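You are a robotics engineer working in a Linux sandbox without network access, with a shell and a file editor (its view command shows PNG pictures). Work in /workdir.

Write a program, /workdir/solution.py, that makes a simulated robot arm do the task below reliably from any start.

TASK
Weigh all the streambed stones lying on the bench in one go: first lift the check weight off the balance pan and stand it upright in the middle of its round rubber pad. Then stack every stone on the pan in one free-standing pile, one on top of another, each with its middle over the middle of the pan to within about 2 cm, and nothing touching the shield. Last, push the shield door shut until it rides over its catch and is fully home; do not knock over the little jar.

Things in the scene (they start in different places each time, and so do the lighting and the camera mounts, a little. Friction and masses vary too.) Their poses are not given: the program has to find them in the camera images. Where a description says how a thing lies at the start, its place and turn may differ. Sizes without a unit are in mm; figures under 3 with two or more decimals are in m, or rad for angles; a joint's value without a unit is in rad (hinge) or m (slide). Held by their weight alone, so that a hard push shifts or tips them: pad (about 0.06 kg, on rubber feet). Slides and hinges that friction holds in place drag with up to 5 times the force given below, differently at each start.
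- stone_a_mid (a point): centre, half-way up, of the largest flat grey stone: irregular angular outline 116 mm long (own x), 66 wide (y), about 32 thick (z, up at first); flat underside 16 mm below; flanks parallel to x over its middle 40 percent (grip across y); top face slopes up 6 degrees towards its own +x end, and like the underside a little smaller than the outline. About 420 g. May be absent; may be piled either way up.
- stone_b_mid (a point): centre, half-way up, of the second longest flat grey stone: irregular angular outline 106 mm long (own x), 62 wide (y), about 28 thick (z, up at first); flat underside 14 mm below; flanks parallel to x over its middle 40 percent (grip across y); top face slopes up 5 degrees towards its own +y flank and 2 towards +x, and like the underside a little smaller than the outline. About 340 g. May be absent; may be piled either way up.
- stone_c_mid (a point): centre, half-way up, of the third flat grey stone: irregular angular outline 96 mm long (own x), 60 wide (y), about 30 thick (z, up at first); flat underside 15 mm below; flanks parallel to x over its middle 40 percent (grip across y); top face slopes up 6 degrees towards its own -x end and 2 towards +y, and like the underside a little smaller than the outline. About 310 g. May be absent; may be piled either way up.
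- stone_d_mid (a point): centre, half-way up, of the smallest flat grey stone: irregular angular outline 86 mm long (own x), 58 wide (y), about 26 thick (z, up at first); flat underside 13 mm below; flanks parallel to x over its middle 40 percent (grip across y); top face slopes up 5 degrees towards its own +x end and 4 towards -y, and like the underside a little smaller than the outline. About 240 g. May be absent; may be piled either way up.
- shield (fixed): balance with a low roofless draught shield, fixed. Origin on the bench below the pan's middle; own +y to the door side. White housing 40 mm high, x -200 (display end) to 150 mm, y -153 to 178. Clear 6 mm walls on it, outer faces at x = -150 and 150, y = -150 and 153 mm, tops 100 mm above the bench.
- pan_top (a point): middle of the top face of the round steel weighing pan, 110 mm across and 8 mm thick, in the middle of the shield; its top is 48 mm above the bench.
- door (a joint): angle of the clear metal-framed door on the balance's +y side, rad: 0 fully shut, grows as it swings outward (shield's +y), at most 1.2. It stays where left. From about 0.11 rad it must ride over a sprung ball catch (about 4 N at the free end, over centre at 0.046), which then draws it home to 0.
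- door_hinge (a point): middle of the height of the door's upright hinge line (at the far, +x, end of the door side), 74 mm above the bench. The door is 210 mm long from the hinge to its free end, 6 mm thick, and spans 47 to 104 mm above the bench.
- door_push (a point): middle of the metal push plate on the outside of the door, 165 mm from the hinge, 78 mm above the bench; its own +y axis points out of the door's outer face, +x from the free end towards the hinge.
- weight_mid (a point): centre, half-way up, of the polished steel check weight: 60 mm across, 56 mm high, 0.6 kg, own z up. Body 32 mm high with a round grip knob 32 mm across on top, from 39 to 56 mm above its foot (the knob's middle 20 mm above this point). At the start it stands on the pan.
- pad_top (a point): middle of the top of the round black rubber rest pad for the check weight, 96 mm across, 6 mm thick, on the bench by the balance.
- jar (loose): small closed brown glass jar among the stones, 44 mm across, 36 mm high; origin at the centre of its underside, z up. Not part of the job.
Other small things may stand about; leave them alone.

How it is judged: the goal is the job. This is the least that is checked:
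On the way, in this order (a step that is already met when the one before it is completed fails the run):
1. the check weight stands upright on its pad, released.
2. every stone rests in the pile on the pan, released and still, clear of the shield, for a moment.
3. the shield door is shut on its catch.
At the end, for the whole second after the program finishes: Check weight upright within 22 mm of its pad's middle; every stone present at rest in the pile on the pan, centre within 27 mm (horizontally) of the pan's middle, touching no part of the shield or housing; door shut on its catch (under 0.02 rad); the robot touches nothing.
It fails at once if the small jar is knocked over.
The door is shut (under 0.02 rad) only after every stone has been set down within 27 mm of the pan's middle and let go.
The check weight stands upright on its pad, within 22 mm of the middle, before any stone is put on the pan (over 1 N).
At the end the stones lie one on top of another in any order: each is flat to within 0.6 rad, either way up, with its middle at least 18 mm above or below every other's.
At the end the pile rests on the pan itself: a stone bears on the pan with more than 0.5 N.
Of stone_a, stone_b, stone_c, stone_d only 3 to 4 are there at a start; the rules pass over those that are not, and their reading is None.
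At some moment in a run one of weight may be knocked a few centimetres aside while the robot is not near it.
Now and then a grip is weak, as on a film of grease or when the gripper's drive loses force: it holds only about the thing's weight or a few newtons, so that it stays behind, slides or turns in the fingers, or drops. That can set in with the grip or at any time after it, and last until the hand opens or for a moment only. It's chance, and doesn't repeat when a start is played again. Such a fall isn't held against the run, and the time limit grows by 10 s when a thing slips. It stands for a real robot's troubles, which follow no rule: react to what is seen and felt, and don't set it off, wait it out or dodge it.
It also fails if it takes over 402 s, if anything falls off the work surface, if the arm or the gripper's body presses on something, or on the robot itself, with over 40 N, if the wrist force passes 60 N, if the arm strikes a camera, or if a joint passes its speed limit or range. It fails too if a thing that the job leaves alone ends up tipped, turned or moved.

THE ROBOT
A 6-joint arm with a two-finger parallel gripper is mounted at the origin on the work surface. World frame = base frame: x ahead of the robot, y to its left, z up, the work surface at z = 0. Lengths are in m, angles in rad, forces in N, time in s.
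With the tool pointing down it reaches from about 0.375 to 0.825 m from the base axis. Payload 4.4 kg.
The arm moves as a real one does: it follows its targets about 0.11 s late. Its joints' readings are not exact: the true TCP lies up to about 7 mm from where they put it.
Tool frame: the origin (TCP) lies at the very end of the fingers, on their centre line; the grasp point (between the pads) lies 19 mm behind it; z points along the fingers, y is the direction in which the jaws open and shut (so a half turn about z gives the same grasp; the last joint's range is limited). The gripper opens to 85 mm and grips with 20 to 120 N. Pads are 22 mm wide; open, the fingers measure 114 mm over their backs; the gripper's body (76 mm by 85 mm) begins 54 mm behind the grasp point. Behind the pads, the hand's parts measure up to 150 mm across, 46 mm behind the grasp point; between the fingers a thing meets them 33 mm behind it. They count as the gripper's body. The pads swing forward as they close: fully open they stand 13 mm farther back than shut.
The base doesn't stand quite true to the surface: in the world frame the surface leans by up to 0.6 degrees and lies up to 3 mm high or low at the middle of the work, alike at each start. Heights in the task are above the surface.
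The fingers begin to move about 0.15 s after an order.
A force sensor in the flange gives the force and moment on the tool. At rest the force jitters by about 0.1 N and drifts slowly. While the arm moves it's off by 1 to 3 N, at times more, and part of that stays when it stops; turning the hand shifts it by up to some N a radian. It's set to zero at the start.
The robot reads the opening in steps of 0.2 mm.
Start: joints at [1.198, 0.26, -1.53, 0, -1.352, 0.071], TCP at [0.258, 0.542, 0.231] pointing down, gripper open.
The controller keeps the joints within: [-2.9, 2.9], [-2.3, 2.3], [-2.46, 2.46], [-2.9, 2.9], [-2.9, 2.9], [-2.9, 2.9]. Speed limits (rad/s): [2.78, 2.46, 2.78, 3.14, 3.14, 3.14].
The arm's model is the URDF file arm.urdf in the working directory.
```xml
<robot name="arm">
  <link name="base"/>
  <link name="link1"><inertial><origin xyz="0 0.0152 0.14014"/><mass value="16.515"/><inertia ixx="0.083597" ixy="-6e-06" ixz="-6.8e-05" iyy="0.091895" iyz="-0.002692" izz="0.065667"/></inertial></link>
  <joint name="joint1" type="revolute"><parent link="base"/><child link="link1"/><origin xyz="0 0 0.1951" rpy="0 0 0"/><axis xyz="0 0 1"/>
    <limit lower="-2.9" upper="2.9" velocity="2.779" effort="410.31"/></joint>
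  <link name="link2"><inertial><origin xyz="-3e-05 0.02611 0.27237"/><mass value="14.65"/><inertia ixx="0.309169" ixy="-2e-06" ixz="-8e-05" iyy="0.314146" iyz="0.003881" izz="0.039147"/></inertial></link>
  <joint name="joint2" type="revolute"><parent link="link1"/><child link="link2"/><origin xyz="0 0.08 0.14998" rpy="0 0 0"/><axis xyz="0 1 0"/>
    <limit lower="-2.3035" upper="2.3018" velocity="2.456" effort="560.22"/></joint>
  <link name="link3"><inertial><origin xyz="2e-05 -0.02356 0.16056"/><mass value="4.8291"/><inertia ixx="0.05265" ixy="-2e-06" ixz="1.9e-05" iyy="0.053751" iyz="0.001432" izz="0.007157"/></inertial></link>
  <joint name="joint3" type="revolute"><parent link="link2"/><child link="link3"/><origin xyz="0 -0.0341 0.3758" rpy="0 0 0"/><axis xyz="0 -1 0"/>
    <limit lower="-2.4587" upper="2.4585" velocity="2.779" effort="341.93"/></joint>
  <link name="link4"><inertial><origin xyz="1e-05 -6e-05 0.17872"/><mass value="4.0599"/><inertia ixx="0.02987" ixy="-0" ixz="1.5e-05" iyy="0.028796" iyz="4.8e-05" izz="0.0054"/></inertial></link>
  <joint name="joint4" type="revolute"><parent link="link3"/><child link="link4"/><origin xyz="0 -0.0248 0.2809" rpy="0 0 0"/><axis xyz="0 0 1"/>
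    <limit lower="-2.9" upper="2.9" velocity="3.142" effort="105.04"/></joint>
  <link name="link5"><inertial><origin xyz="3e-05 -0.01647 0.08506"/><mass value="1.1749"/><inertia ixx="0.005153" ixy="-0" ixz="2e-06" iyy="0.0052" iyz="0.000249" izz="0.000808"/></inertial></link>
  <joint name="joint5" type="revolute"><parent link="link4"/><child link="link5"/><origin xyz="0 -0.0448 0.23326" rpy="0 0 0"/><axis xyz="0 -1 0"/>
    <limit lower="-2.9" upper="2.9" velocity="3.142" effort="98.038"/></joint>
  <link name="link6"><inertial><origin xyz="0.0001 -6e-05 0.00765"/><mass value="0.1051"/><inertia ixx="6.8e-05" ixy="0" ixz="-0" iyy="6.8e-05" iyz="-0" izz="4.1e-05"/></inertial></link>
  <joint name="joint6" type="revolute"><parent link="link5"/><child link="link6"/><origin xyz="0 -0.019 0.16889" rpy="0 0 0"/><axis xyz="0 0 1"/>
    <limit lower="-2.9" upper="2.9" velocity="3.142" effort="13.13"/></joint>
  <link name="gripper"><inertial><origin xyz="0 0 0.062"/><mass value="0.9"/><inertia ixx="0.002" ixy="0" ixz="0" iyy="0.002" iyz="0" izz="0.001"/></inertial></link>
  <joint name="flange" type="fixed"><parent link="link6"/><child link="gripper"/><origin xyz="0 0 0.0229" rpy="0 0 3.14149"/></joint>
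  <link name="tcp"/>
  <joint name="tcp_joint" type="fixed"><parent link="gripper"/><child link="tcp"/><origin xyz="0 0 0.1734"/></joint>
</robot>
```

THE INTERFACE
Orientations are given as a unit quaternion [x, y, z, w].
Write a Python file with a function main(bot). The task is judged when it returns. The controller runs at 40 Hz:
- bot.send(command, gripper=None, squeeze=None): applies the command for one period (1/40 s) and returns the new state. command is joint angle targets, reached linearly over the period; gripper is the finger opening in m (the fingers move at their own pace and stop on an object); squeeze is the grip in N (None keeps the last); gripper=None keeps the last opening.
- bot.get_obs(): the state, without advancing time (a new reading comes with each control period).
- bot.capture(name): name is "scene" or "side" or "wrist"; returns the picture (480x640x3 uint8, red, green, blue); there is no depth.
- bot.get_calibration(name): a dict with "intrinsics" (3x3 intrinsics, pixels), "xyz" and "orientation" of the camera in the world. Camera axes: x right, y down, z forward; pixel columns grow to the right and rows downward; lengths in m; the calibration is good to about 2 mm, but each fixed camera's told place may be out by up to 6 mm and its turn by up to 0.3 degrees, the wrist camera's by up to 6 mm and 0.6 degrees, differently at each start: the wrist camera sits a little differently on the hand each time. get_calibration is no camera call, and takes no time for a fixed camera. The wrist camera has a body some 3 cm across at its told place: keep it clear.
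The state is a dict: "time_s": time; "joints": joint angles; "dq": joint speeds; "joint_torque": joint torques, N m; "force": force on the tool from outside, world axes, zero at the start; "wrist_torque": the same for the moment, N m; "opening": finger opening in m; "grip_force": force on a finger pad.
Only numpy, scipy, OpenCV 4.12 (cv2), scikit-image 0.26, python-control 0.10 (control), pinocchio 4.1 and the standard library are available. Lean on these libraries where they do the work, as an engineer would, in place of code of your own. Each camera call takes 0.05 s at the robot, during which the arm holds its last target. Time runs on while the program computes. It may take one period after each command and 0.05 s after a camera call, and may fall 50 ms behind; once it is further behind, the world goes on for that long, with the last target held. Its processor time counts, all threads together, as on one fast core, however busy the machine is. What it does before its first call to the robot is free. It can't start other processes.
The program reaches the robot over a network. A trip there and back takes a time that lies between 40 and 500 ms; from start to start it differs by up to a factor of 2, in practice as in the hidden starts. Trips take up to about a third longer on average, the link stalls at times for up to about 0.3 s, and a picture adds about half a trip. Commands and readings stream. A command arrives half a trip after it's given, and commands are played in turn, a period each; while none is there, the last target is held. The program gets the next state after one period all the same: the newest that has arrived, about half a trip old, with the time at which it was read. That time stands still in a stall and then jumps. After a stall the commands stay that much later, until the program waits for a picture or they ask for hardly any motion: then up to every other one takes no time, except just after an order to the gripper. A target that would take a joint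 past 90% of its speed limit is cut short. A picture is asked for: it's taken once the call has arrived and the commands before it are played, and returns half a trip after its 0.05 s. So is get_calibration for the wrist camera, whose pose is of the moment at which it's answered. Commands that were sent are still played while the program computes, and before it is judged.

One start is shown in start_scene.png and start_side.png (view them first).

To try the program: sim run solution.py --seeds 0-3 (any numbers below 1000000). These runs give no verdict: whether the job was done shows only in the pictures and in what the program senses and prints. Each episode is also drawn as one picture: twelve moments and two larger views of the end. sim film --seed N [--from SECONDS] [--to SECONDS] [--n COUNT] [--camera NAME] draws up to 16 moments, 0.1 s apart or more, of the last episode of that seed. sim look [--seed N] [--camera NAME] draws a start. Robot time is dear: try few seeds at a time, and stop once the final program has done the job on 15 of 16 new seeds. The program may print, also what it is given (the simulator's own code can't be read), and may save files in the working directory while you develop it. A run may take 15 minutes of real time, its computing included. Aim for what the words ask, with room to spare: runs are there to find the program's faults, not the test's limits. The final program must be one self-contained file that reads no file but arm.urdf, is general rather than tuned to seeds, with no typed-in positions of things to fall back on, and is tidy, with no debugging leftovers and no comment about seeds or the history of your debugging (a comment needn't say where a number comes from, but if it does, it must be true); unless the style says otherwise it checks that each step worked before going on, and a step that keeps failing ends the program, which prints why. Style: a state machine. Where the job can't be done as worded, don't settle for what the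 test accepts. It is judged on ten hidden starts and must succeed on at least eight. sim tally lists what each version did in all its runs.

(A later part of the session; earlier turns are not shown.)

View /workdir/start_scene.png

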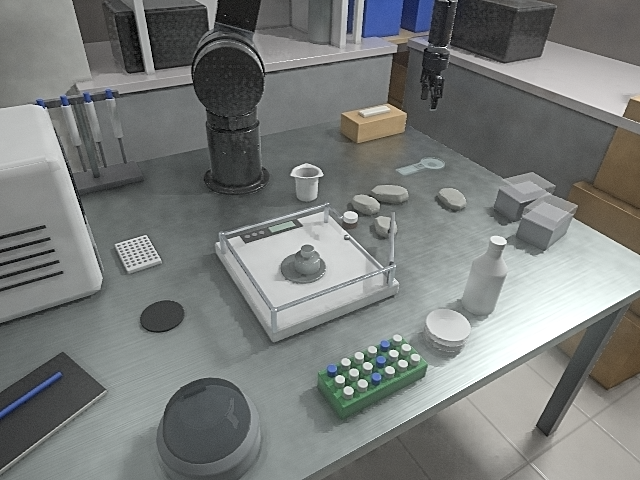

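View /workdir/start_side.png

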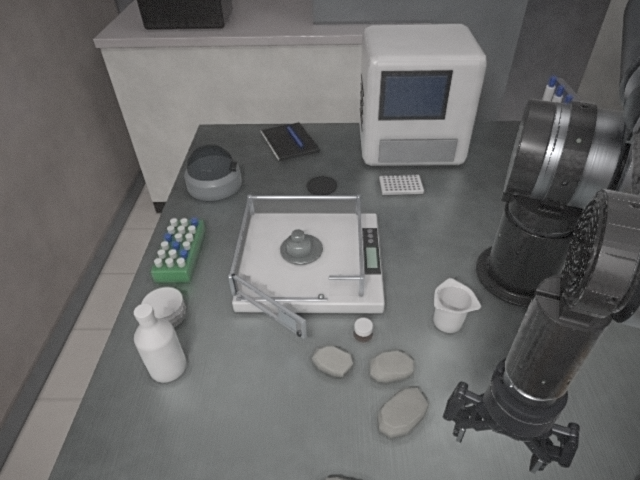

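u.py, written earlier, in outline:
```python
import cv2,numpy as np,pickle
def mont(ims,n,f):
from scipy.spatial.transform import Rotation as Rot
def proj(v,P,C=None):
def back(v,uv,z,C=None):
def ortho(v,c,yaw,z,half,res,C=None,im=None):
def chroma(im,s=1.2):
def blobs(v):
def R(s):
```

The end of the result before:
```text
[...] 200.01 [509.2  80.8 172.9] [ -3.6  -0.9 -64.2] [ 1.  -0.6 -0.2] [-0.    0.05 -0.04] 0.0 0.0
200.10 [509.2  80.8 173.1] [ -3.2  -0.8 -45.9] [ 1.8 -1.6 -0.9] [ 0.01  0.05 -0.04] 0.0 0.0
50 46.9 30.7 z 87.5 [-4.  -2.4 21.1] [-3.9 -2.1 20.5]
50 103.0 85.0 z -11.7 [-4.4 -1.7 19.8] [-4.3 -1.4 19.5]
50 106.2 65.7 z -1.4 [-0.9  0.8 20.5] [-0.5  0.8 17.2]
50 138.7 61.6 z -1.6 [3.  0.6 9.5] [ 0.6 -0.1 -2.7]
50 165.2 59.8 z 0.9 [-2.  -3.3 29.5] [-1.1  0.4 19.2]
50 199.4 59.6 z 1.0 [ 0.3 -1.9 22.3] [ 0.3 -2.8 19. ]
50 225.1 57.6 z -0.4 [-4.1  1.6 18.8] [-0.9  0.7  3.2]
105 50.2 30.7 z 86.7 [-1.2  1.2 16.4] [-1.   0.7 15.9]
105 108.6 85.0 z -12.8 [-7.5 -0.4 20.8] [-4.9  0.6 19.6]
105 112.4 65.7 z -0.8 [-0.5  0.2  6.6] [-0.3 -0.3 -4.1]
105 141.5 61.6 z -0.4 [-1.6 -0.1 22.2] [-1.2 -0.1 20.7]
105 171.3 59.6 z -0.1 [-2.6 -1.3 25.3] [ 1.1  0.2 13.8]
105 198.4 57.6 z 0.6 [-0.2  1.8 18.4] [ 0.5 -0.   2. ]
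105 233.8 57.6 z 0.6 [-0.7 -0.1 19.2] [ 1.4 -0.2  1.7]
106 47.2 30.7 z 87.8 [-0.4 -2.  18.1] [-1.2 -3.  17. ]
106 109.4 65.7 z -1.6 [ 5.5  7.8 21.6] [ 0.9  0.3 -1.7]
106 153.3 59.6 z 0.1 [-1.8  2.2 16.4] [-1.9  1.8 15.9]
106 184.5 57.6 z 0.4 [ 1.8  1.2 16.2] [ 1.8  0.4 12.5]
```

```bash
cd /workdir && md5sum solution.py && sim run solution.py --seeds 200-205 | tee f3.txt | grep -v -E "s  (choose|check_|set_|pick_|spot|measure|survey|finish|shut)[a-z_]*$|printed"
```

```text
2f5bb388af7c4ea9d7573edf86208bce  solution.py
seed 200: ran (243.58 s, 3.75 s of it while the program computed)
  peaks (forces smoothed over 0.04 s; joint_speed as a share of its limit): {'wrist_N': 35.73, 'joint_speed': 0.68}
             the weight stands 1 mm from the pad's middle
     69.1 s  swing_door
             stones still to pile: d, b, a, c
             stone a lies 2 mm from the pan's middle
             stone b lies 2 mm from the pan's middle
             stone c lies 2 mm from the pan's middle
             stone d lies 2 mm from the pan's middle
             the door stands at -0.012 rad
    242.0 s  done: 4 stones piled, weight on its pad, door shut
seed 201: ran (226.15 s, 4.02 s of it while the program computed)
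  peaks (forces smoothed over 0.04 s; joint_speed as a share of its limit): {'wrist_N': 23.56, 'joint_speed': 0.68}
             the weight stands 1 mm from the pad's middle
     66.6 s  swing_door
             stones still to pile: a, b, d, c
             stone b lies 3 mm from the pan's middle
             stone c lies 1 mm from the pan's middle
             stone d lies 2 mm from the pan's middle
             stone a lies 3 mm from the pan's middle
             the door stands at 0.002 rad
    224.6 s  done: 4 stones piled, weight on its pad, door shut
seed 202: ran (198.25 s, 4.41 s of it while the program computed)
  peaks (forces smoothed over 0.04 s; joint_speed as a share of its limit): {'wrist_N': 26.83, 'joint_speed': 0.68}
             the weight stands 1 mm from the pad's middle
     61.0 s  swing_door
             stones still to pile: c, a, d
             stone a lies 1 mm from the pan's middle
             stone c lies 2 mm from the pan's middle
             stone d lies 1 mm from the pan's middle
             stones still to pile: none
             the door stands at -0.002 rad
    196.7 s  done: 3 stones piled, weight on its pad, door shut
seed 203: ran (250.14 s, 4.31 s of it while the program computed)
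  peaks (forces smoothed over 0.04 s; joint_speed as a share of its limit): {'wrist_N': 31.92, 'joint_speed': 0.68}
             the weight stands 10 mm from the pad's middle
     65.2 s  check_weight failed: the weight is off the middle of the pad
             the weight stands 1 mm from the pad's middle
     97.6 s  swing_door
             stones still to pile: a, d, c
             stone a lies 2 mm from the pan's middle
             stone c lies 2 mm from the pan's middle
             stone d lies 0 mm from the pan's middle
             stones still to pile: none
             the door stands at -0.008 rad
    248.6 s  done: 3 stones piled, weight on its pad, door shut
seed 204: ran (232.46 s, 4.53 s of it while the program computed)
  peaks (forces smoothed over 0.04 s; joint_speed as a share of its limit): {'wrist_N': 27.54, 'joint_speed': 0.68}
             the weight stands 21 mm from the pad's middle
     61.5 s  check_weight failed: the weight is off the middle of the pad
             the weight stands 1 mm from the pad's middle
     91.7 s  swing_door
             stones still to pile: d, c, a
             stone a lies 1 mm from the pan's middle
             stone c lies 2 mm from the pan's middle
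             stone d lies 0 mm from the pan's middle
             stones still to pile: none
             the door stands at -0.006 rad
    230.9 s  done: 3 stones piled, weight on its pad, door shut
seed 205: ran (252.8 s, 3.73 s of it while the program computed)
  peaks (forces smoothed over 0.04 s; joint_speed as a share of its limit): {'wrist_N': 25.75, 'joint_speed': 0.68}
             the weight stands 20 mm from the pad's middle
     62.5 s  check_weight failed: the weight is off the middle of the pad
             the weight stands 0 mm from the pad's middle
     91.5 s  swing_door
             stones still to pile: c, d, a, b
             stone a lies 4 mm from the pan's middle
             stone b lies 2 mm from the pan's middle
             stone c lies 2 mm from the pan's middle
             stone d lies 0 mm from the pan's middle
             the door stands at -0.002 rad
    251.3 s  done: 4 stones piled, weight on its pad, door shut
seed 200 drawn, picture: /workdir/pics/film_107_200.png
seed 201 drawn, picture: /workdir/pics/film_107_201.png
seed 202 drawn, picture: /workdir/pics/film_107_202.png
seed 203 drawn, picture: /workdir/pics/film_107_203.png
seed 204 drawn, picture: /workdir/pics/film_107_204.png
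seed 205 drawn, picture: /workdir/pics/film_107_205.png
6 run
```

```bash
cd /workdir && sim run solution.py --seeds 206-210 | tee f4.txt | grep -v -E "s  (choose|check_|set_|pick_|spot|measure|survey|finish|shut)[a-z_]*$|printed"
```

```text
seed 206: ran (227.51 s, 4.08 s of it while the program computed)
  peaks (forces smoothed over 0.04 s; joint_speed as a share of its limit): {'wrist_N': 25.75, 'joint_speed': 0.68}
             the weight stands 1 mm from the pad's middle
     68.7 s  swing_door
             stones still to pile: b, c, a, d
             stone a lies 3 mm from the pan's middle
             stone b lies 1 mm from the pan's middle
             stone c lies 1 mm from the pan's middle
             stone d lies 2 mm from the pan's middle
             the door stands at -0.002 rad
    225.9 s  done: 4 stones piled, weight on its pad, door shut
seed 207: ran (260.79 s, 4.87 s of it while the program computed)
  peaks (forces smoothed over 0.04 s; joint_speed as a share of its limit): {'wrist_N': 26.56, 'joint_speed': 0.68}
             the weight stands 10 mm from the pad's middle
     67.0 s  check_weight failed: the weight is off the middle of the pad
             the weight stands 0 mm from the pad's middle
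     97.8 s  swing_door
             stones still to pile: a, c, d, b
             stone a lies 2 mm from the pan's middle
             stone b lies 0 mm from the pan's middle
             stone c lies 1 mm from the pan's middle
             stone d lies 2 mm from the pan's middle
             the door stands at -0.006 rad
    259.3 s  done: 4 stones piled, weight on its pad, door shut
seed 208: stopped at 62.75 s: the arm or the gripper's body pressed on something with over 40 N (gripper body on analyser_c0) (62.75 s, 1.93 s of it while the program computed)
  peaks (forces smoothed over 0.04 s; joint_speed as a share of its limit): {'wrist_N': 46.84, 'joint_speed': 0.68}
seed 209: ran (205.62 s, 4.19 s of it while the program computed)
  peaks (forces smoothed over 0.04 s; joint_speed as a share of its limit): {'wrist_N': 22.42, 'joint_speed': 0.68}
             the weight stands 1 mm from the pad's middle
     62.5 s  swing_door
             stones still to pile: d, b, c
             stone b lies 1 mm from the pan's middle
             stone c lies 0 mm from the pan's middle
             stone d lies 0 mm from the pan's middle
             stones still to pile: none
             the door stands at 0.004 rad
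    204.1 s  done: 3 stones piled, weight on its pad, door shut
seed 210: ran (208.4 s, 4.42 s of it while the program computed)
  peaks (forces smoothed over 0.04 s; joint_speed as a share of its limit): {'wrist_N': 27.28, 'joint_speed': 0.68}
             the weight stands 2 mm from the pad's middle
     62.5 s  swing_door
             stones still to pile: d, a, b
             stone a lies 1 mm from the pan's middle
             stone b lies 1 mm from the pan's middle
             stone d lies 1 mm from the pan's middle
             stones still to pile: none
             the door stands at -0.008 rad
    206.9 s  done: 3 stones piled, weight on its pad, door shut
seed 206 drawn, picture: /workdir/pics/film_112_206.png
seed 207 drawn, picture: /workdir/pics/film_112_207.png
seed 208 drawn, picture: /workdir/pics/film_112_208.png
seed 209 drawn, picture: /workdir/pics/film_112_209.png
seed 210 drawn, picture: /workdir/pics/film_112_210.png
5 run
```

```bash
cd /workdir && cp $(sim film --seed 208 --from 56 --to 62.75 --n 12 --camera side | sed 's/picture: //') m.png
```

View /workdir/m.png

View /workdir/pics/film_112_208.png

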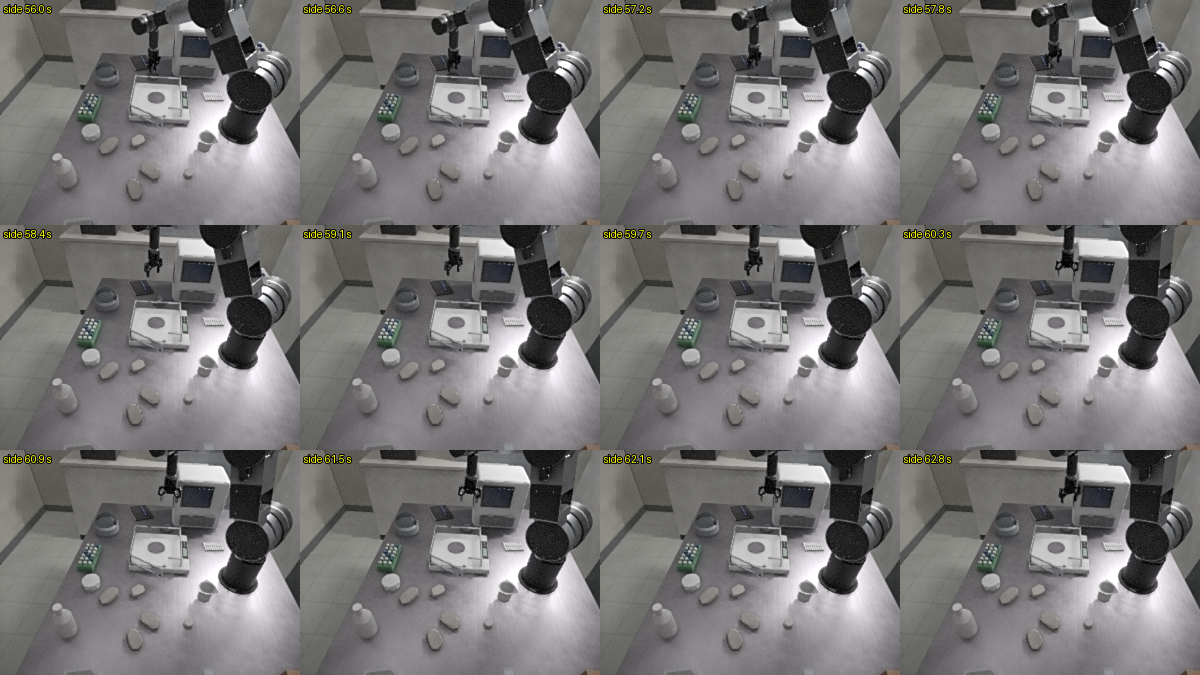

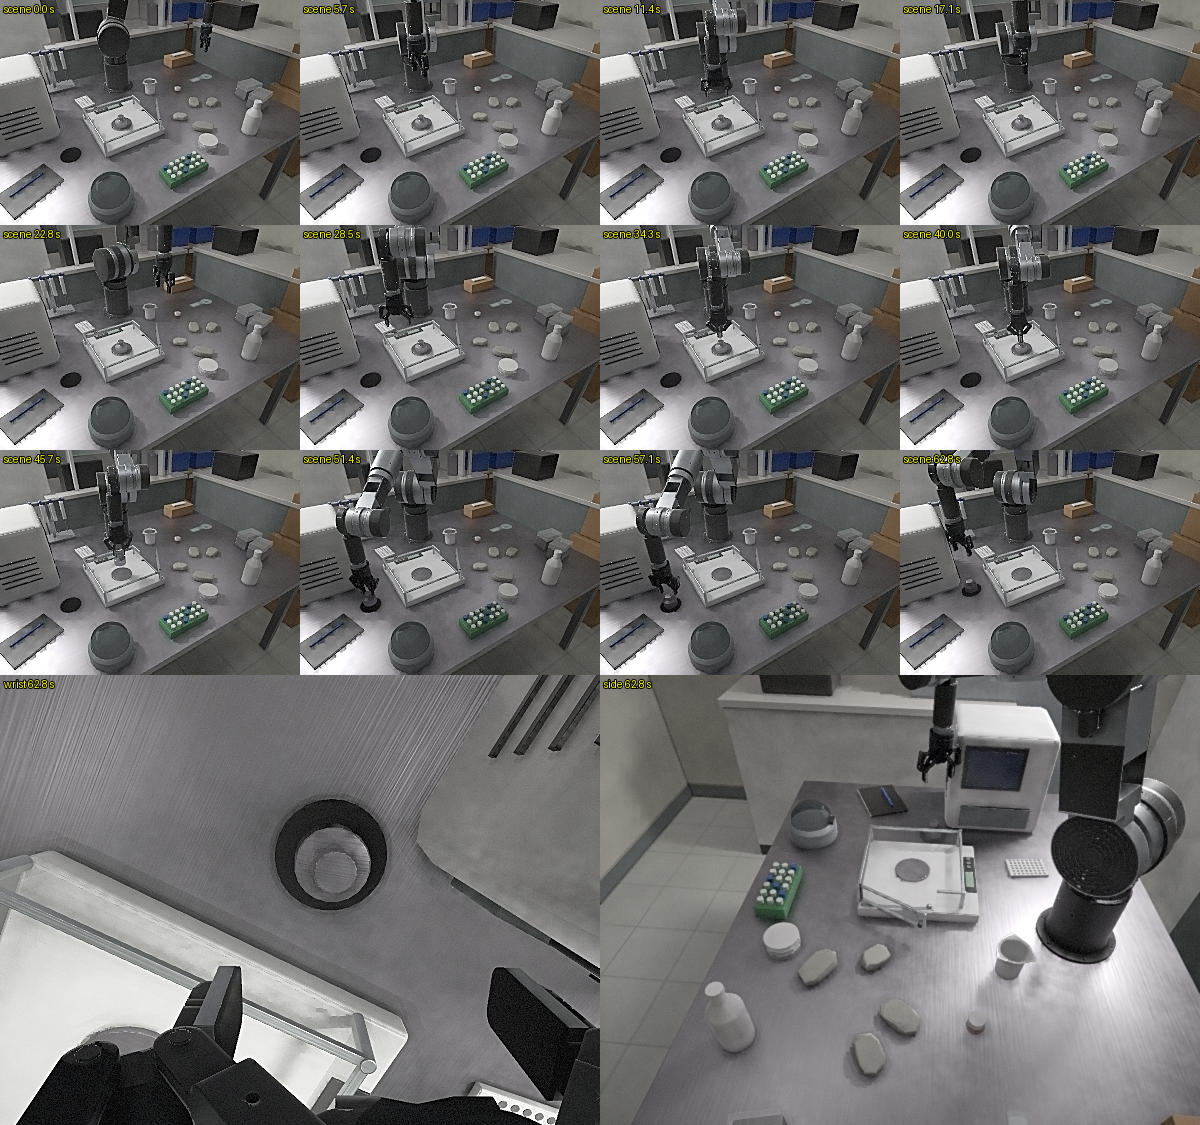

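```bash
cd /workdir && python -c "
import pickle;d=pickle.load(open('fx/6.pkl','rb'));print(type(d));print(d.keys() if hasattr(d,'keys') else [type(x) for x in d])"; sed -n 1,25p t13.py; grep -l pale_things t*.py
```

```text
<class 'list'>
[<class 'dict'>, <class 'dict'>]
from u import *
for f in ('a_base','b_arm','c_coarse','d_fine'):exec(open(f'src/{f}.py').read())
ims=[]
for s in range(6,46):
    V=pickle.load(open(f'fx/{s}.pkl','rb'));S=[Shot(v['im'],v['K'],v['C']) for v in V];print(s,end=' ');b=spot_balance(S);print(spot_pad(S[0],b))
    im=ortho(V[1],b,b[3],.04,.22,.002);cv2.circle(im,(110,110),27,(255,0,0));cv2.rectangle(im,(12,68),(30,152),(255,0,0));ims.append(im)
mont(ims,8,'m.png')
t11.py
```

```bash
cd /workdir && cat > t25.py <<'E'
from u import *
for f in ('a_base','b_arm','c_coarse','d_fine'):exec(open(f'src/{f}.py').read())
def tall_things(shot, pad, balance):
    radii = np.arange(65, 300, 2) * MM
    points = pad + ring(1, 0, 180)[:, None] * radii[:, None]
    light = shot.sample(shot.light, shot.project(points))
    rise = light[:, 5:] - light[:, :-5] > 0.4
    foot, bench = points[:, 2:-3][rise], light[:, :-5][rise]
    beyond = points[:, 5:][rise]
    above = shot.sample(shot.light, shot.project(beyond[:, None] + np.arange(0.02, 0.2, 0.01)[:, None] * UP))
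    tall = np.mean(above > bench[:, None] + 0.25, 1) > 0.8
    off = ~in_box(own_frame(balance, foot), HOUSING, 0.02)
    return foot[off & tall], foot[off & ~tall]
ims=[]
for s in range(6,46,2):
    V=pickle.load(open(f'fx/{s}.pkl','rb'));S=[Shot(v['im'],v['K'],v['C']) for v in V];b=spot_balance(S);p=spot_pad(S[0],b)
    T,L=tall_things(S[0],p,b);im=cv2.resize(V[0]['im'],None,fx=1.5,fy=1.5)
    for P,c in((L,(0,255,0)),(T,(255,0,0))):
        for q in S[0].project(P):cv2.circle(im,tuple((q*1.5).astype(int)),1,c,-1)
    ims.append(im[220:620,:380]);print(s,p[:2].round(2),T[np.linalg.norm(T-p,axis=1).argmin()].round(3) if len(T) else None,round(np.linalg.norm(T-p,axis=1).min(initial=9),3))
mont(ims,5,'m.png')
E
python t25.py
```

View /workdir/m.png

```text
6 [ 0.49 -0.43] [ 0.358 -0.517  0.   ] 0.155
8 [ 0.53 -0.44] [ 0.518 -0.604  0.   ] 0.159
10 [ 0.57 -0.33] [ 0.357 -0.498  0.   ] 0.271
12 [ 0.55 -0.41] [ 0.647 -0.539  0.   ] 0.157
14 [ 0.44 -0.39] [ 0.348 -0.491  0.   ] 0.135
16 [ 0.57 -0.4 ] [ 0.737 -0.389  0.   ] 0.163
18 [ 0.53 -0.45] [ 0.512 -0.594  0.   ] 0.141
20 [ 0.46 -0.47] [ 0.357 -0.525  0.   ] 0.115
22 [ 0.43 -0.38] [ 0.342 -0.487  0.   ] 0.141
24 [ 0.49 -0.43] [ 0.357 -0.509  0.   ] 0.153
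26 [ 0.47 -0.38] [ 0.328 -0.357  0.   ] 0.143
28 [ 0.45 -0.49] [ 0.357 -0.5    0.   ] 0.097
30 [ 0.53 -0.45] [ 0.64  -0.539  0.   ] 0.141
32 [ 0.51 -0.39] [ 0.345 -0.509  0.   ] 0.201
34 [ 0.48 -0.44] [ 0.354 -0.507  0.   ] 0.141
36 [ 0.49 -0.5 ] [ 0.36  -0.504  0.   ] 0.133
38 [ 0.45 -0.51] [ 0.351 -0.525  0.   ] 0.101
40 [ 0.39 -0.37] [ 0.284 -0.396  0.   ] 0.107
42 [ 0.52 -0.48] [ 0.507 -0.602  0.   ] 0.125
44 [ 0.47 -0.47] [ 0.363 -0.514  0.   ] 0.111
```

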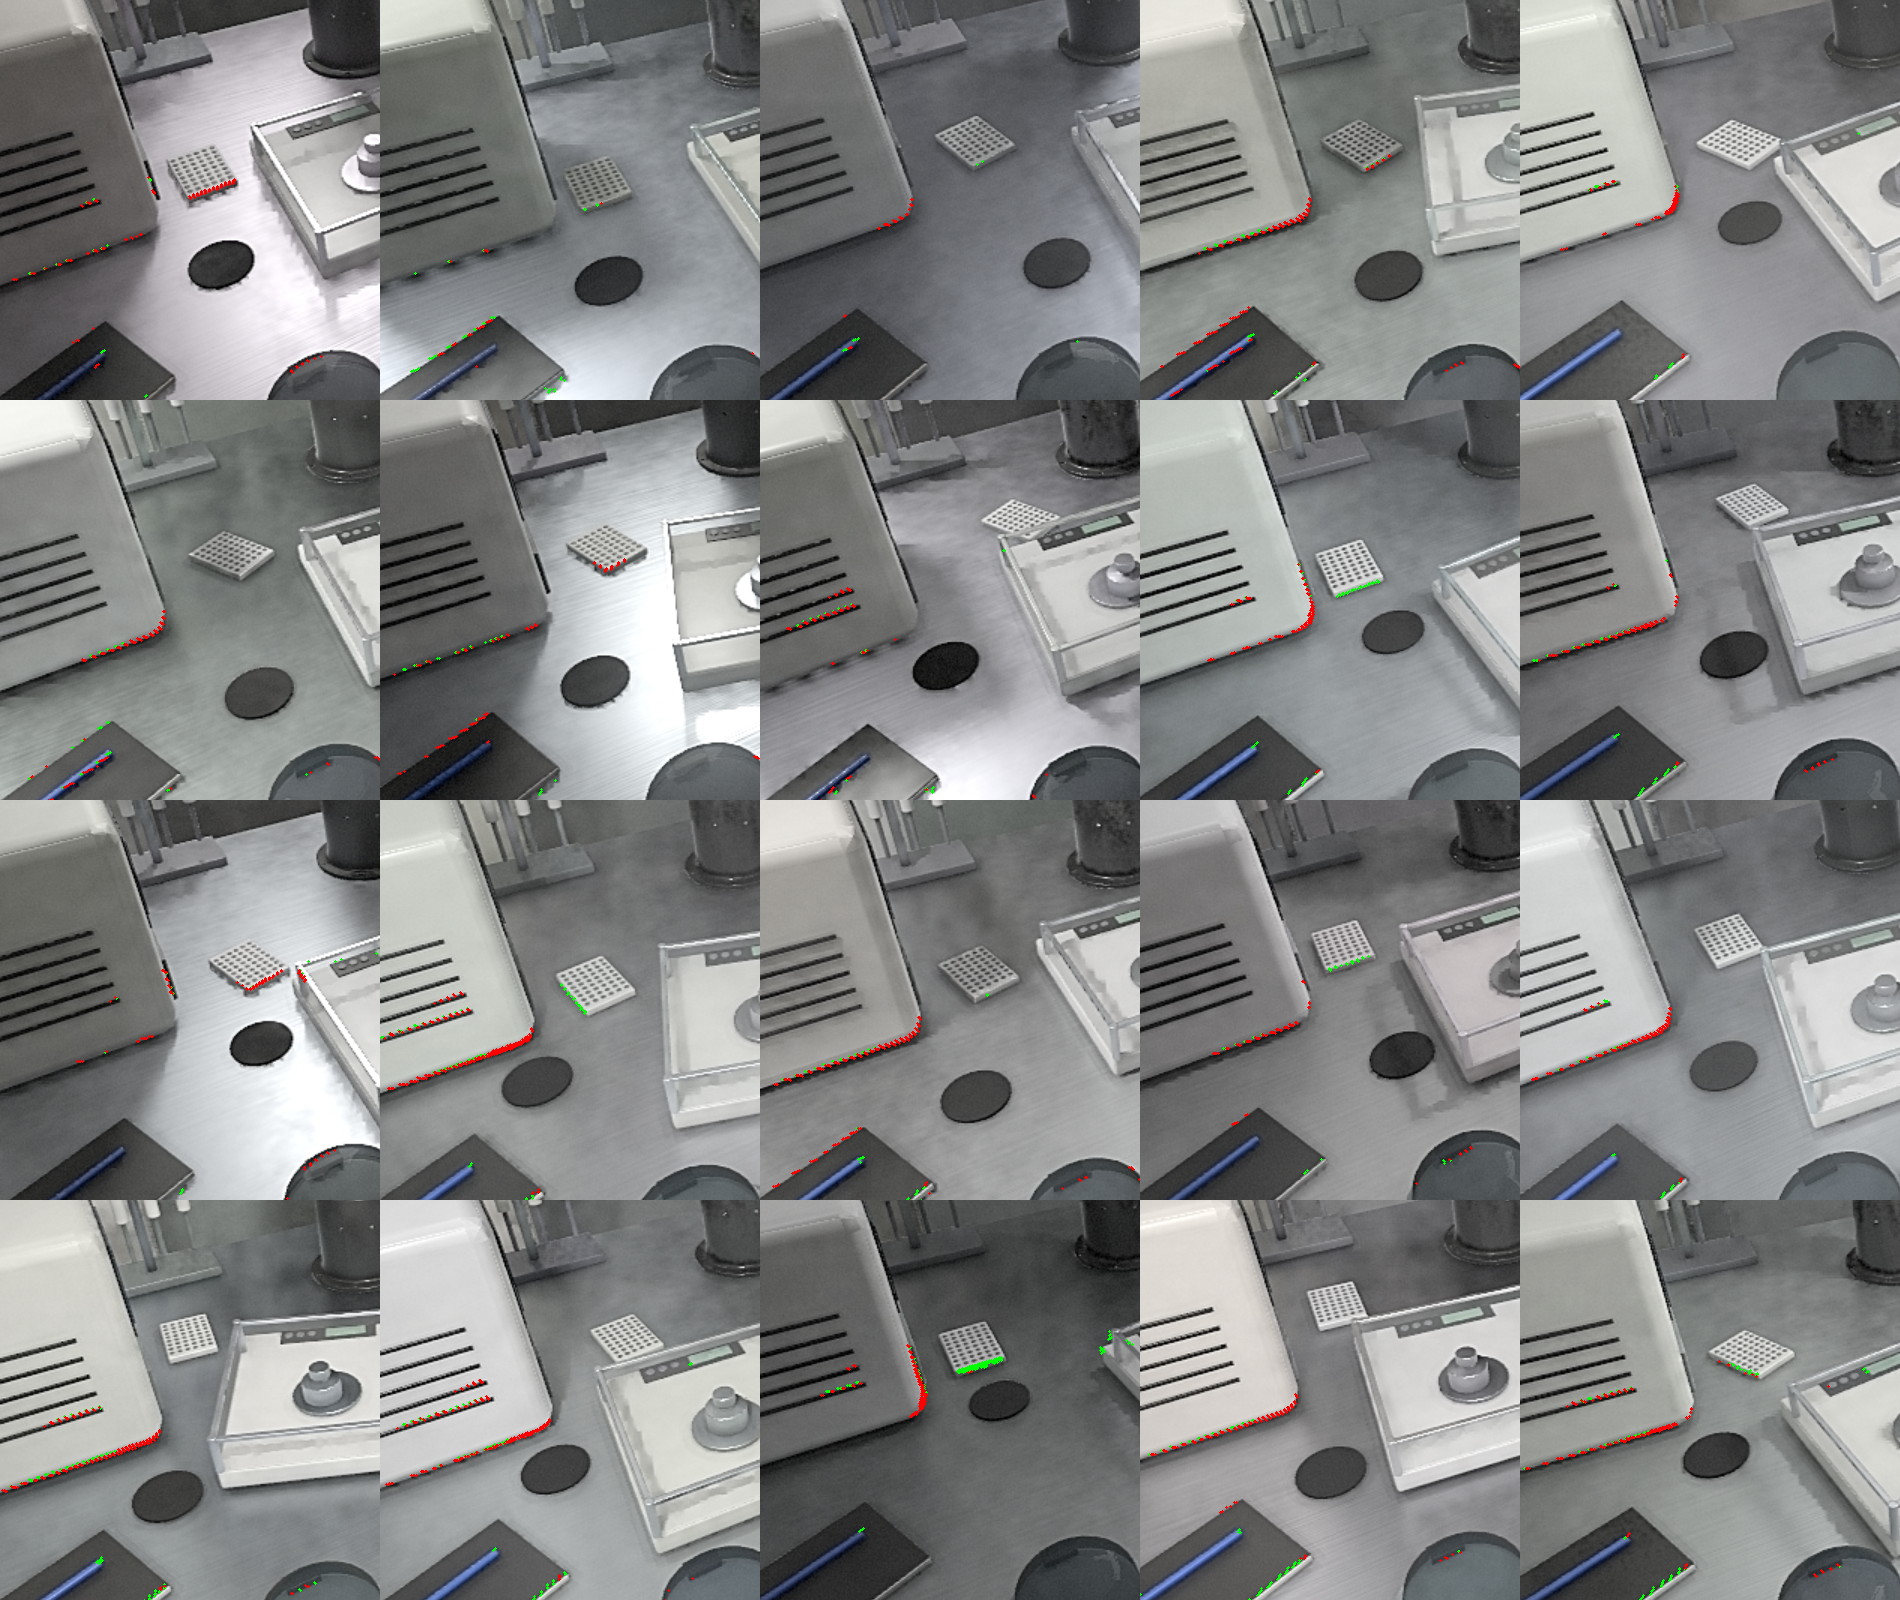

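```bash
cd /workdir && cat > t25.py <<'E'
from u import *
import time
for f in ('a_base','b_arm','c_coarse','d_fine'):exec(open(f'src/{f}.py').read())
def tall_things(shot, pad, balance):
    world = pad[:2] + grid(*[np.arange(-0.3, 0.3, 4 * MM)] * 2)
    points = np.dstack([world, np.ones(world.shape[:2])])
    warmth = cv2.GaussianBlur(shot.tint[..., 0], (0, 0), 1.0)
    columns = np.array([shot.plan(warmth, world, z) for z in np.arange(0.005, 0.22, 0.01)])
    bench = np.median(shot.sample(warmth, shot.project(pad + ring(70 * MM, 0))))
    warm = columns > bench + TH
    tall = (warm[:2].all(0) & (warm.mean(0) > 0.75)).astype(np.uint8)
    tall = cv2.morphologyEx(tall, cv2.MORPH_OPEN, np.ones((7, 7))) > 0
    return points[tall & ~in_box(own_frame(balance, points), HOUSING, 0.03)]
ims=[];TH=.015
for s in range(6,46):
    V=pickle.load(open(f'fx/{s}.pkl','rb'));S=[Shot(v['im'],v['K'],v['C']) for v in V];b=spot_balance(S);p=spot_pad(S[0],b)
    T=tall_things(S[0],p,b);T[:,2]=0;im=V[0]['im'].copy()
    for q in S[0].project(T):cv2.circle(im,tuple(q.astype(int)),0,(255,0,0),-1)
    w=S[0].tint[...,0];print(s,round(float(np.median(w[200:230,20:50])-np.median(S[0].sample(w,S[0].project(p+ring(.07,0))))),3),T[np.linalg.norm(T-[.4,-.44,0],axis=1).argmin()][:2].round(3) if len(T) else None,end=' | ')
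    ims.append(im[150:400,:240])
mont(ims,8,'m.png')
E
python t25.py
```

View /workdir/m.png

```text
6 0.045 [ 0.355 -0.498] | 7 0.019 [ 0.326 -0.502] | 8 0.055 [ 0.353 -0.489] | 9 0.028 [ 0.334 -0.488] | 10 0.047 [ 0.351 -0.487] | 11 0.013 [ 0.736 -0.731] | 12 0.038 [ 0.366 -0.495] | 13 0.035 [ 0.347 -0.494] | 14 0.033 [ 0.35  -0.494] | 15 0.016 None | 16 0.013 None | 17 0.032 [ 0.336 -0.493] | 18 0.04 [ 0.344 -0.494] | 19 0.022 None | 20 0.035 [ 0.344 -0.495] | 21 0.033 [ 0.345 -0.493] | 22 0.027 [ 0.337 -0.495] | 23 0.037 [ 0.349 -0.494] | 24 0.029 [ 0.346 -0.497] | 25 0.013 None | 26 0.052 [ 0.349 -0.494] | 27 0.034 [ 0.356 -0.491] | 28 0.019 [ 0.334 -0.505] | 29 0.045 [ 0.358 -0.494] | 30 0.032 [ 0.348 -0.496] | 31 0.009 None | 32 0.009 None | 33 0.02 [ 0.213 -0.555] | 34 0.021 [ 0.337 -0.501] | 35 0.026 [ 0.337 -0.506] | 36 0.045 [ 0.353 -0.491] | 37 0.033 [ 0.353 -0.486] | 38 0.018 [ 0.331 -0.503] | 39 0.042 [ 0.353 -0.489] | 40 0.016 None | 41 0.019 [ 0.319 -0.551] | 42 0.031 [ 0.348 -0.49 ] | 43 0.042 [ 0.348 -0.495] | 44 0.023 [ 0.358 -0.5  ] | 45 0.031 [ 0.332 -0.501] |
```

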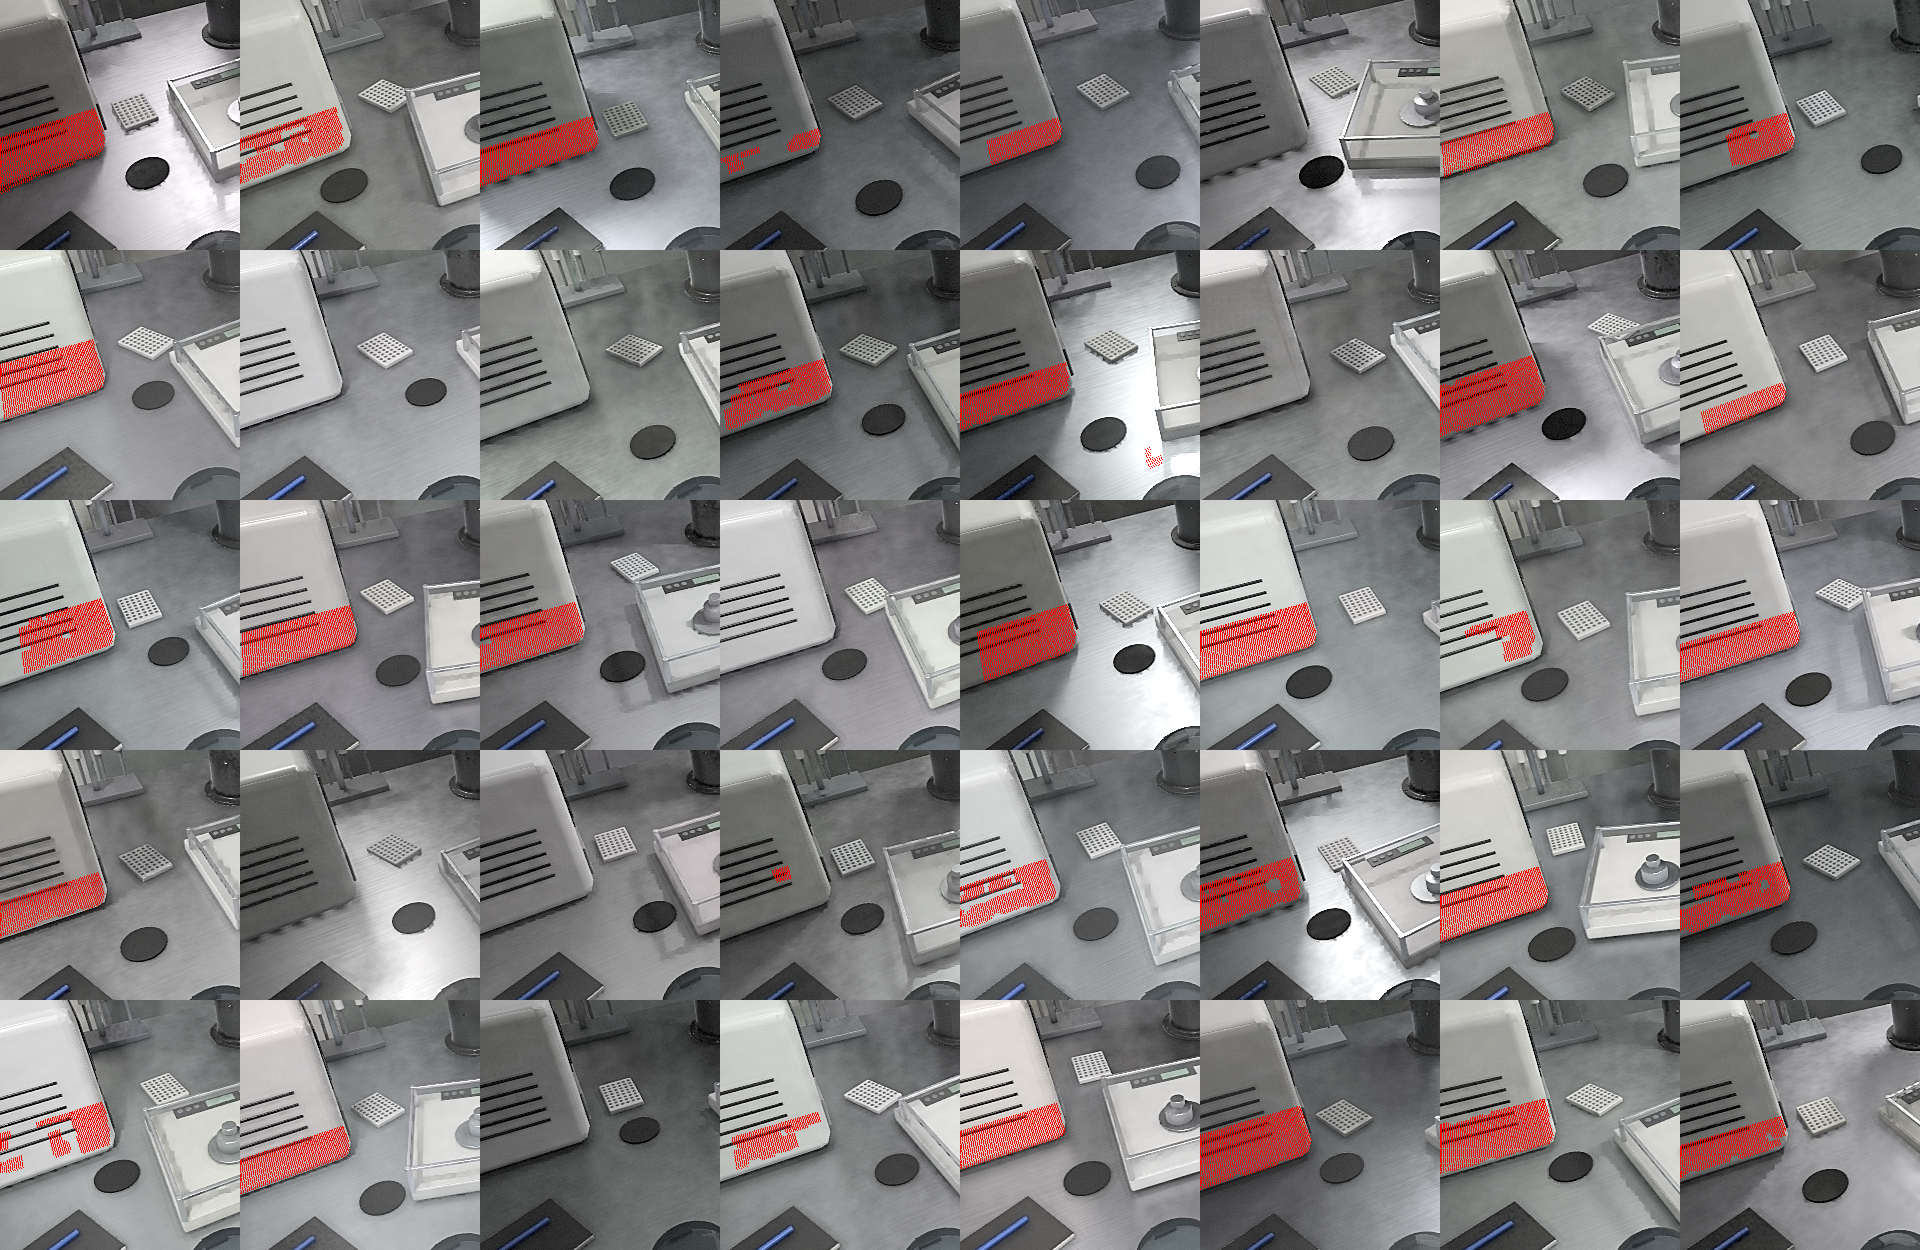

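```bash
cd /workdir && cat > t25.py <<'E'
from u import *
import time
for f in ('a_base','b_arm','c_coarse','d_fine'):exec(open(f'src/{f}.py').read())
def tall_corner(shots, pad, balance):
    feet = pad + level_grid(0.3, 4 * MM)
    feet = feet[~in_box(own_frame(balance, feet), HOUSING, 0.03) & (np.linalg.norm(feet - pad, axis=1) > 0.07)]
    upright, up = line_edges((0.03 * UP, 0.3 * UP), count=30)
    rising = np.min([edge_support([shot], feet[:, None] + upright, up) for shot in shots[:N]], 0)
    keep = np.argsort(-rising)[:400]
    best = (-1,)
    for direction in np.arange(0, 2 * np.pi, 0.04):
        base, along = line_edges((0.03 * heading(direction), 0.2 * heading(direction)), count=30)
        sup=edge_support(shots[:1], feet[keep, None] + base, along)
        # not the upright's own image
        ray = feet[keep]-shots[0].camera[:3,3]; ray[:,2]=0; ray/=np.linalg.norm(ray,axis=1,keepdims=True)
        support = np.where(np.abs(ray@heading(direction))<.7,np.minimum(rising[keep], sup),-1)
        k=support.argmax()
        if support[k] > best[0]: best = (support[k], feet[keep[k]], direction,rising[keep[k]],sup[k])
    return best
for N in (1,2):
  for s in range(6,46):
    V=pickle.load(open(f'fx/{s}.pkl','rb'));S=[Shot(v['im'],v['K'],v['C']) for v in V]
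    import os
    if not os.path.exists(f'fx/b{s}.npy'):b=spot_balance(S);np.save(f'fx/b{s}.npy',np.r_[b,spot_pad(S[0],b)])
    b=np.load(f'fx/b{s}.npy');t=time.time();r=tall_corner(S,b[6:],b[:6])
    print(N,s,r[1][:2].round(3),np.round(r[2:],2),end=' | ' if s%2==0 else '\n')
print(time.time()-t)
E
python t25.py
```

```text
1 6 [ 0.343 -0.486] [4.8  0.9  0.93] | 1 7 [ 0.338 -0.478] [4.72 0.92 0.96]
1 8 [ 0.345 -0.481] [4.8  0.85 0.85] | 1 9 [ 0.338 -0.48 ] [4.8  0.87 0.92]
1 10 [ 0.339 -0.475] [4.84 0.87 0.89] | 1 11 [ 0.344 -0.479] [4.68 0.87 0.88]
1 12 [ 0.35  -0.479] [4.76 0.9  0.92] | 1 13 [ 0.335 -0.478] [4.84 0.85 0.88]
1 14 [ 0.334 -0.478] [4.8  0.88 0.91] | 1 15 [ 0.335 -0.479] [4.84 0.89 0.91]
1 16 [ 0.35  -0.476] [4.76 0.9  0.94] | 1 17 [ 0.344 -0.481] [4.8  0.9  0.92]
1 18 [ 0.352 -0.478] [4.72 0.89 0.94] | 1 19 [ 0.321 -0.478] [5.   0.86 0.85]
1 20 [ 0.344 -0.483] [4.76 0.89 0.89] | 1 21 [ 0.333 -0.481] [4.8  0.89 0.94]
1 22 [ 0.333 -0.475] [4.76 0.84 0.92] | 1 23 [ 0.341 -0.478] [4.72 0.9  0.96]
1 24 [ 0.354 -0.481] [4.64 0.9  0.92] | 1 25 [ 0.342 -0.483] [4.72 0.82 0.92]
1 26 [ 0.345 -0.482] [4.76 0.92 0.92] | 1 27 [ 0.352 -0.479] [4.76 0.93 0.97]
1 28 [ 0.334 -0.473] [4.84 0.9  0.92] | 1 29 [ 0.346 -0.482] [4.76 0.89 0.91]
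1 30 [ 0.38 -0.48] [4.6  0.87 0.89] | 1 31 [ 0.335 -0.482] [4.72 0.8  0.87]
1 32 [ 0.324 -0.503] [4.84 0.87 0.89] | 1 33 [ 0.337 -0.487] [4.8  0.91 0.93]
1 34 [ 0.337 -0.485] [4.76 0.82 0.95] | 1 35 [ 0.333 -0.49 ] [4.8  0.87 0.89]
1 36 [ 0.341 -0.475] [4.76 0.9  0.95] | 1 37 [ 0.349 -0.498] [4.8  0.91 0.93]
1 38 [ 0.359 -0.487] [4.6  0.87 0.87] | 1 39 [ 0.353 -0.477] [4.68 0.89 0.9 ]
1 40 [ 0.336 -0.498] [4.8  0.88 0.89] | 1 41 [ 0.347 -0.479] [4.68 0.89 0.98]
1 42 [ 0.34  -0.482] [4.76 0.94 0.95] | 1 43 [ 0.332 -0.483] [4.84 0.89 0.9 ]
1 44 [ 0.35  -0.484] [4.72 0.82 0.92] | 1 45 [ 0.34  -0.489] [4.68 0.92 0.93]
2 6 [ 0.347 -0.486] [4.72 0.88 0.88] | 2 7 [ 0.378 -0.478] [4.48 0.77 0.83]
2 8 [ 0.377 -0.477] [4.8  0.66 0.72] | 2 9 [ 0.366 -0.5  ] [4.56 0.84 0.85]
2 10 [ 0.355 -0.487] [4.64 0.76 0.77] | 2 11 [ 0.38  -0.491] [4.68 0.68 0.73]
2 12 [ 0.374 -0.475] [4.56 0.77 0.83] | 2 13 [ 0.371 -0.482] [4.56 0.79 0.83]
2 14 [ 0.354 -0.478] [4.64 0.82 0.93] | 2 15 [ 0.355 -0.479] [4.64 0.81 0.9 ]
2 16 [ 0.386 -0.472] [4.52 0.71 0.79] | 2 17 [ 0.364 -0.501] [4.64 0.84 0.95]
2 18 [ 0.348 -0.478] [4.72 0.88 0.88] | 2 19 [ 0.337 -0.482] [4.68 0.68 0.72]
2 20 [ 0.38  -0.487] [4.72 0.74 0.83] | 2 21 [ 0.369 -0.481] [4.52 0.78 0.79]
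2 22 [ 0.373 -0.479] [4.48 0.75 0.76] | 2 23 [ 0.349 -0.478] [4.64 0.82 0.88]
2 24 [ 0.37  -0.481] [4.56 0.76 0.87] | 2 25 [ 0.354 -0.483] [4.64 0.81 0.93]
2 26 [ 0.353 -0.482] [4.68 0.87 0.92] | 2 27 [ 0.34  -0.479] [4.96 0.86 0.87]
2 28 [ 0.358 -0.473] [4.64 0.83 0.96] | 2 29 [ 0.37  -0.486] [4.6  0.74 0.89]
2 30 [ 0.376 -0.48 ] [4.6  0.83 0.9 ] | 2 31 [ 0.371 -0.49 ] [4.72 0.74 0.68]
2 32 [ 0.368 -0.483] [4.52 0.82 0.85] | 2 33 [ 0.353 -0.487] [4.64 0.86 0.91]
2 34 [ 0.353 -0.485] [4.64 0.8  0.94] | 2 35 [ 0.373 -0.49 ] [4.72 0.69 0.74]
2 36 [ 0.345 -0.475] [4.68 0.77 0.8 ] | 2 37 [ 0.369 -0.498] [4.64 0.89 0.94]
2 38 [ 0.359 -0.487] [4.6  0.87 0.87] | 2 39 [ 0.365 -0.477] [4.6  0.78 0.85]
2 40 [ 0.36  -0.498] [4.64 0.86 0.94] | 2 41 [ 0.375 -0.479] [4.52 0.78 0.87]
2 42 [ 0.352 -0.482] [4.64 0.88 0.89] | 2 43 [ 0.352 -0.487] [4.64 0.82 0.9 ]
2 44 [ 0.374 -0.484] [4.56 0.75 0.82] | 2 45 [ 0.352 -0.489] [4.64 0.91 0.94]
0.2647671699523926
```

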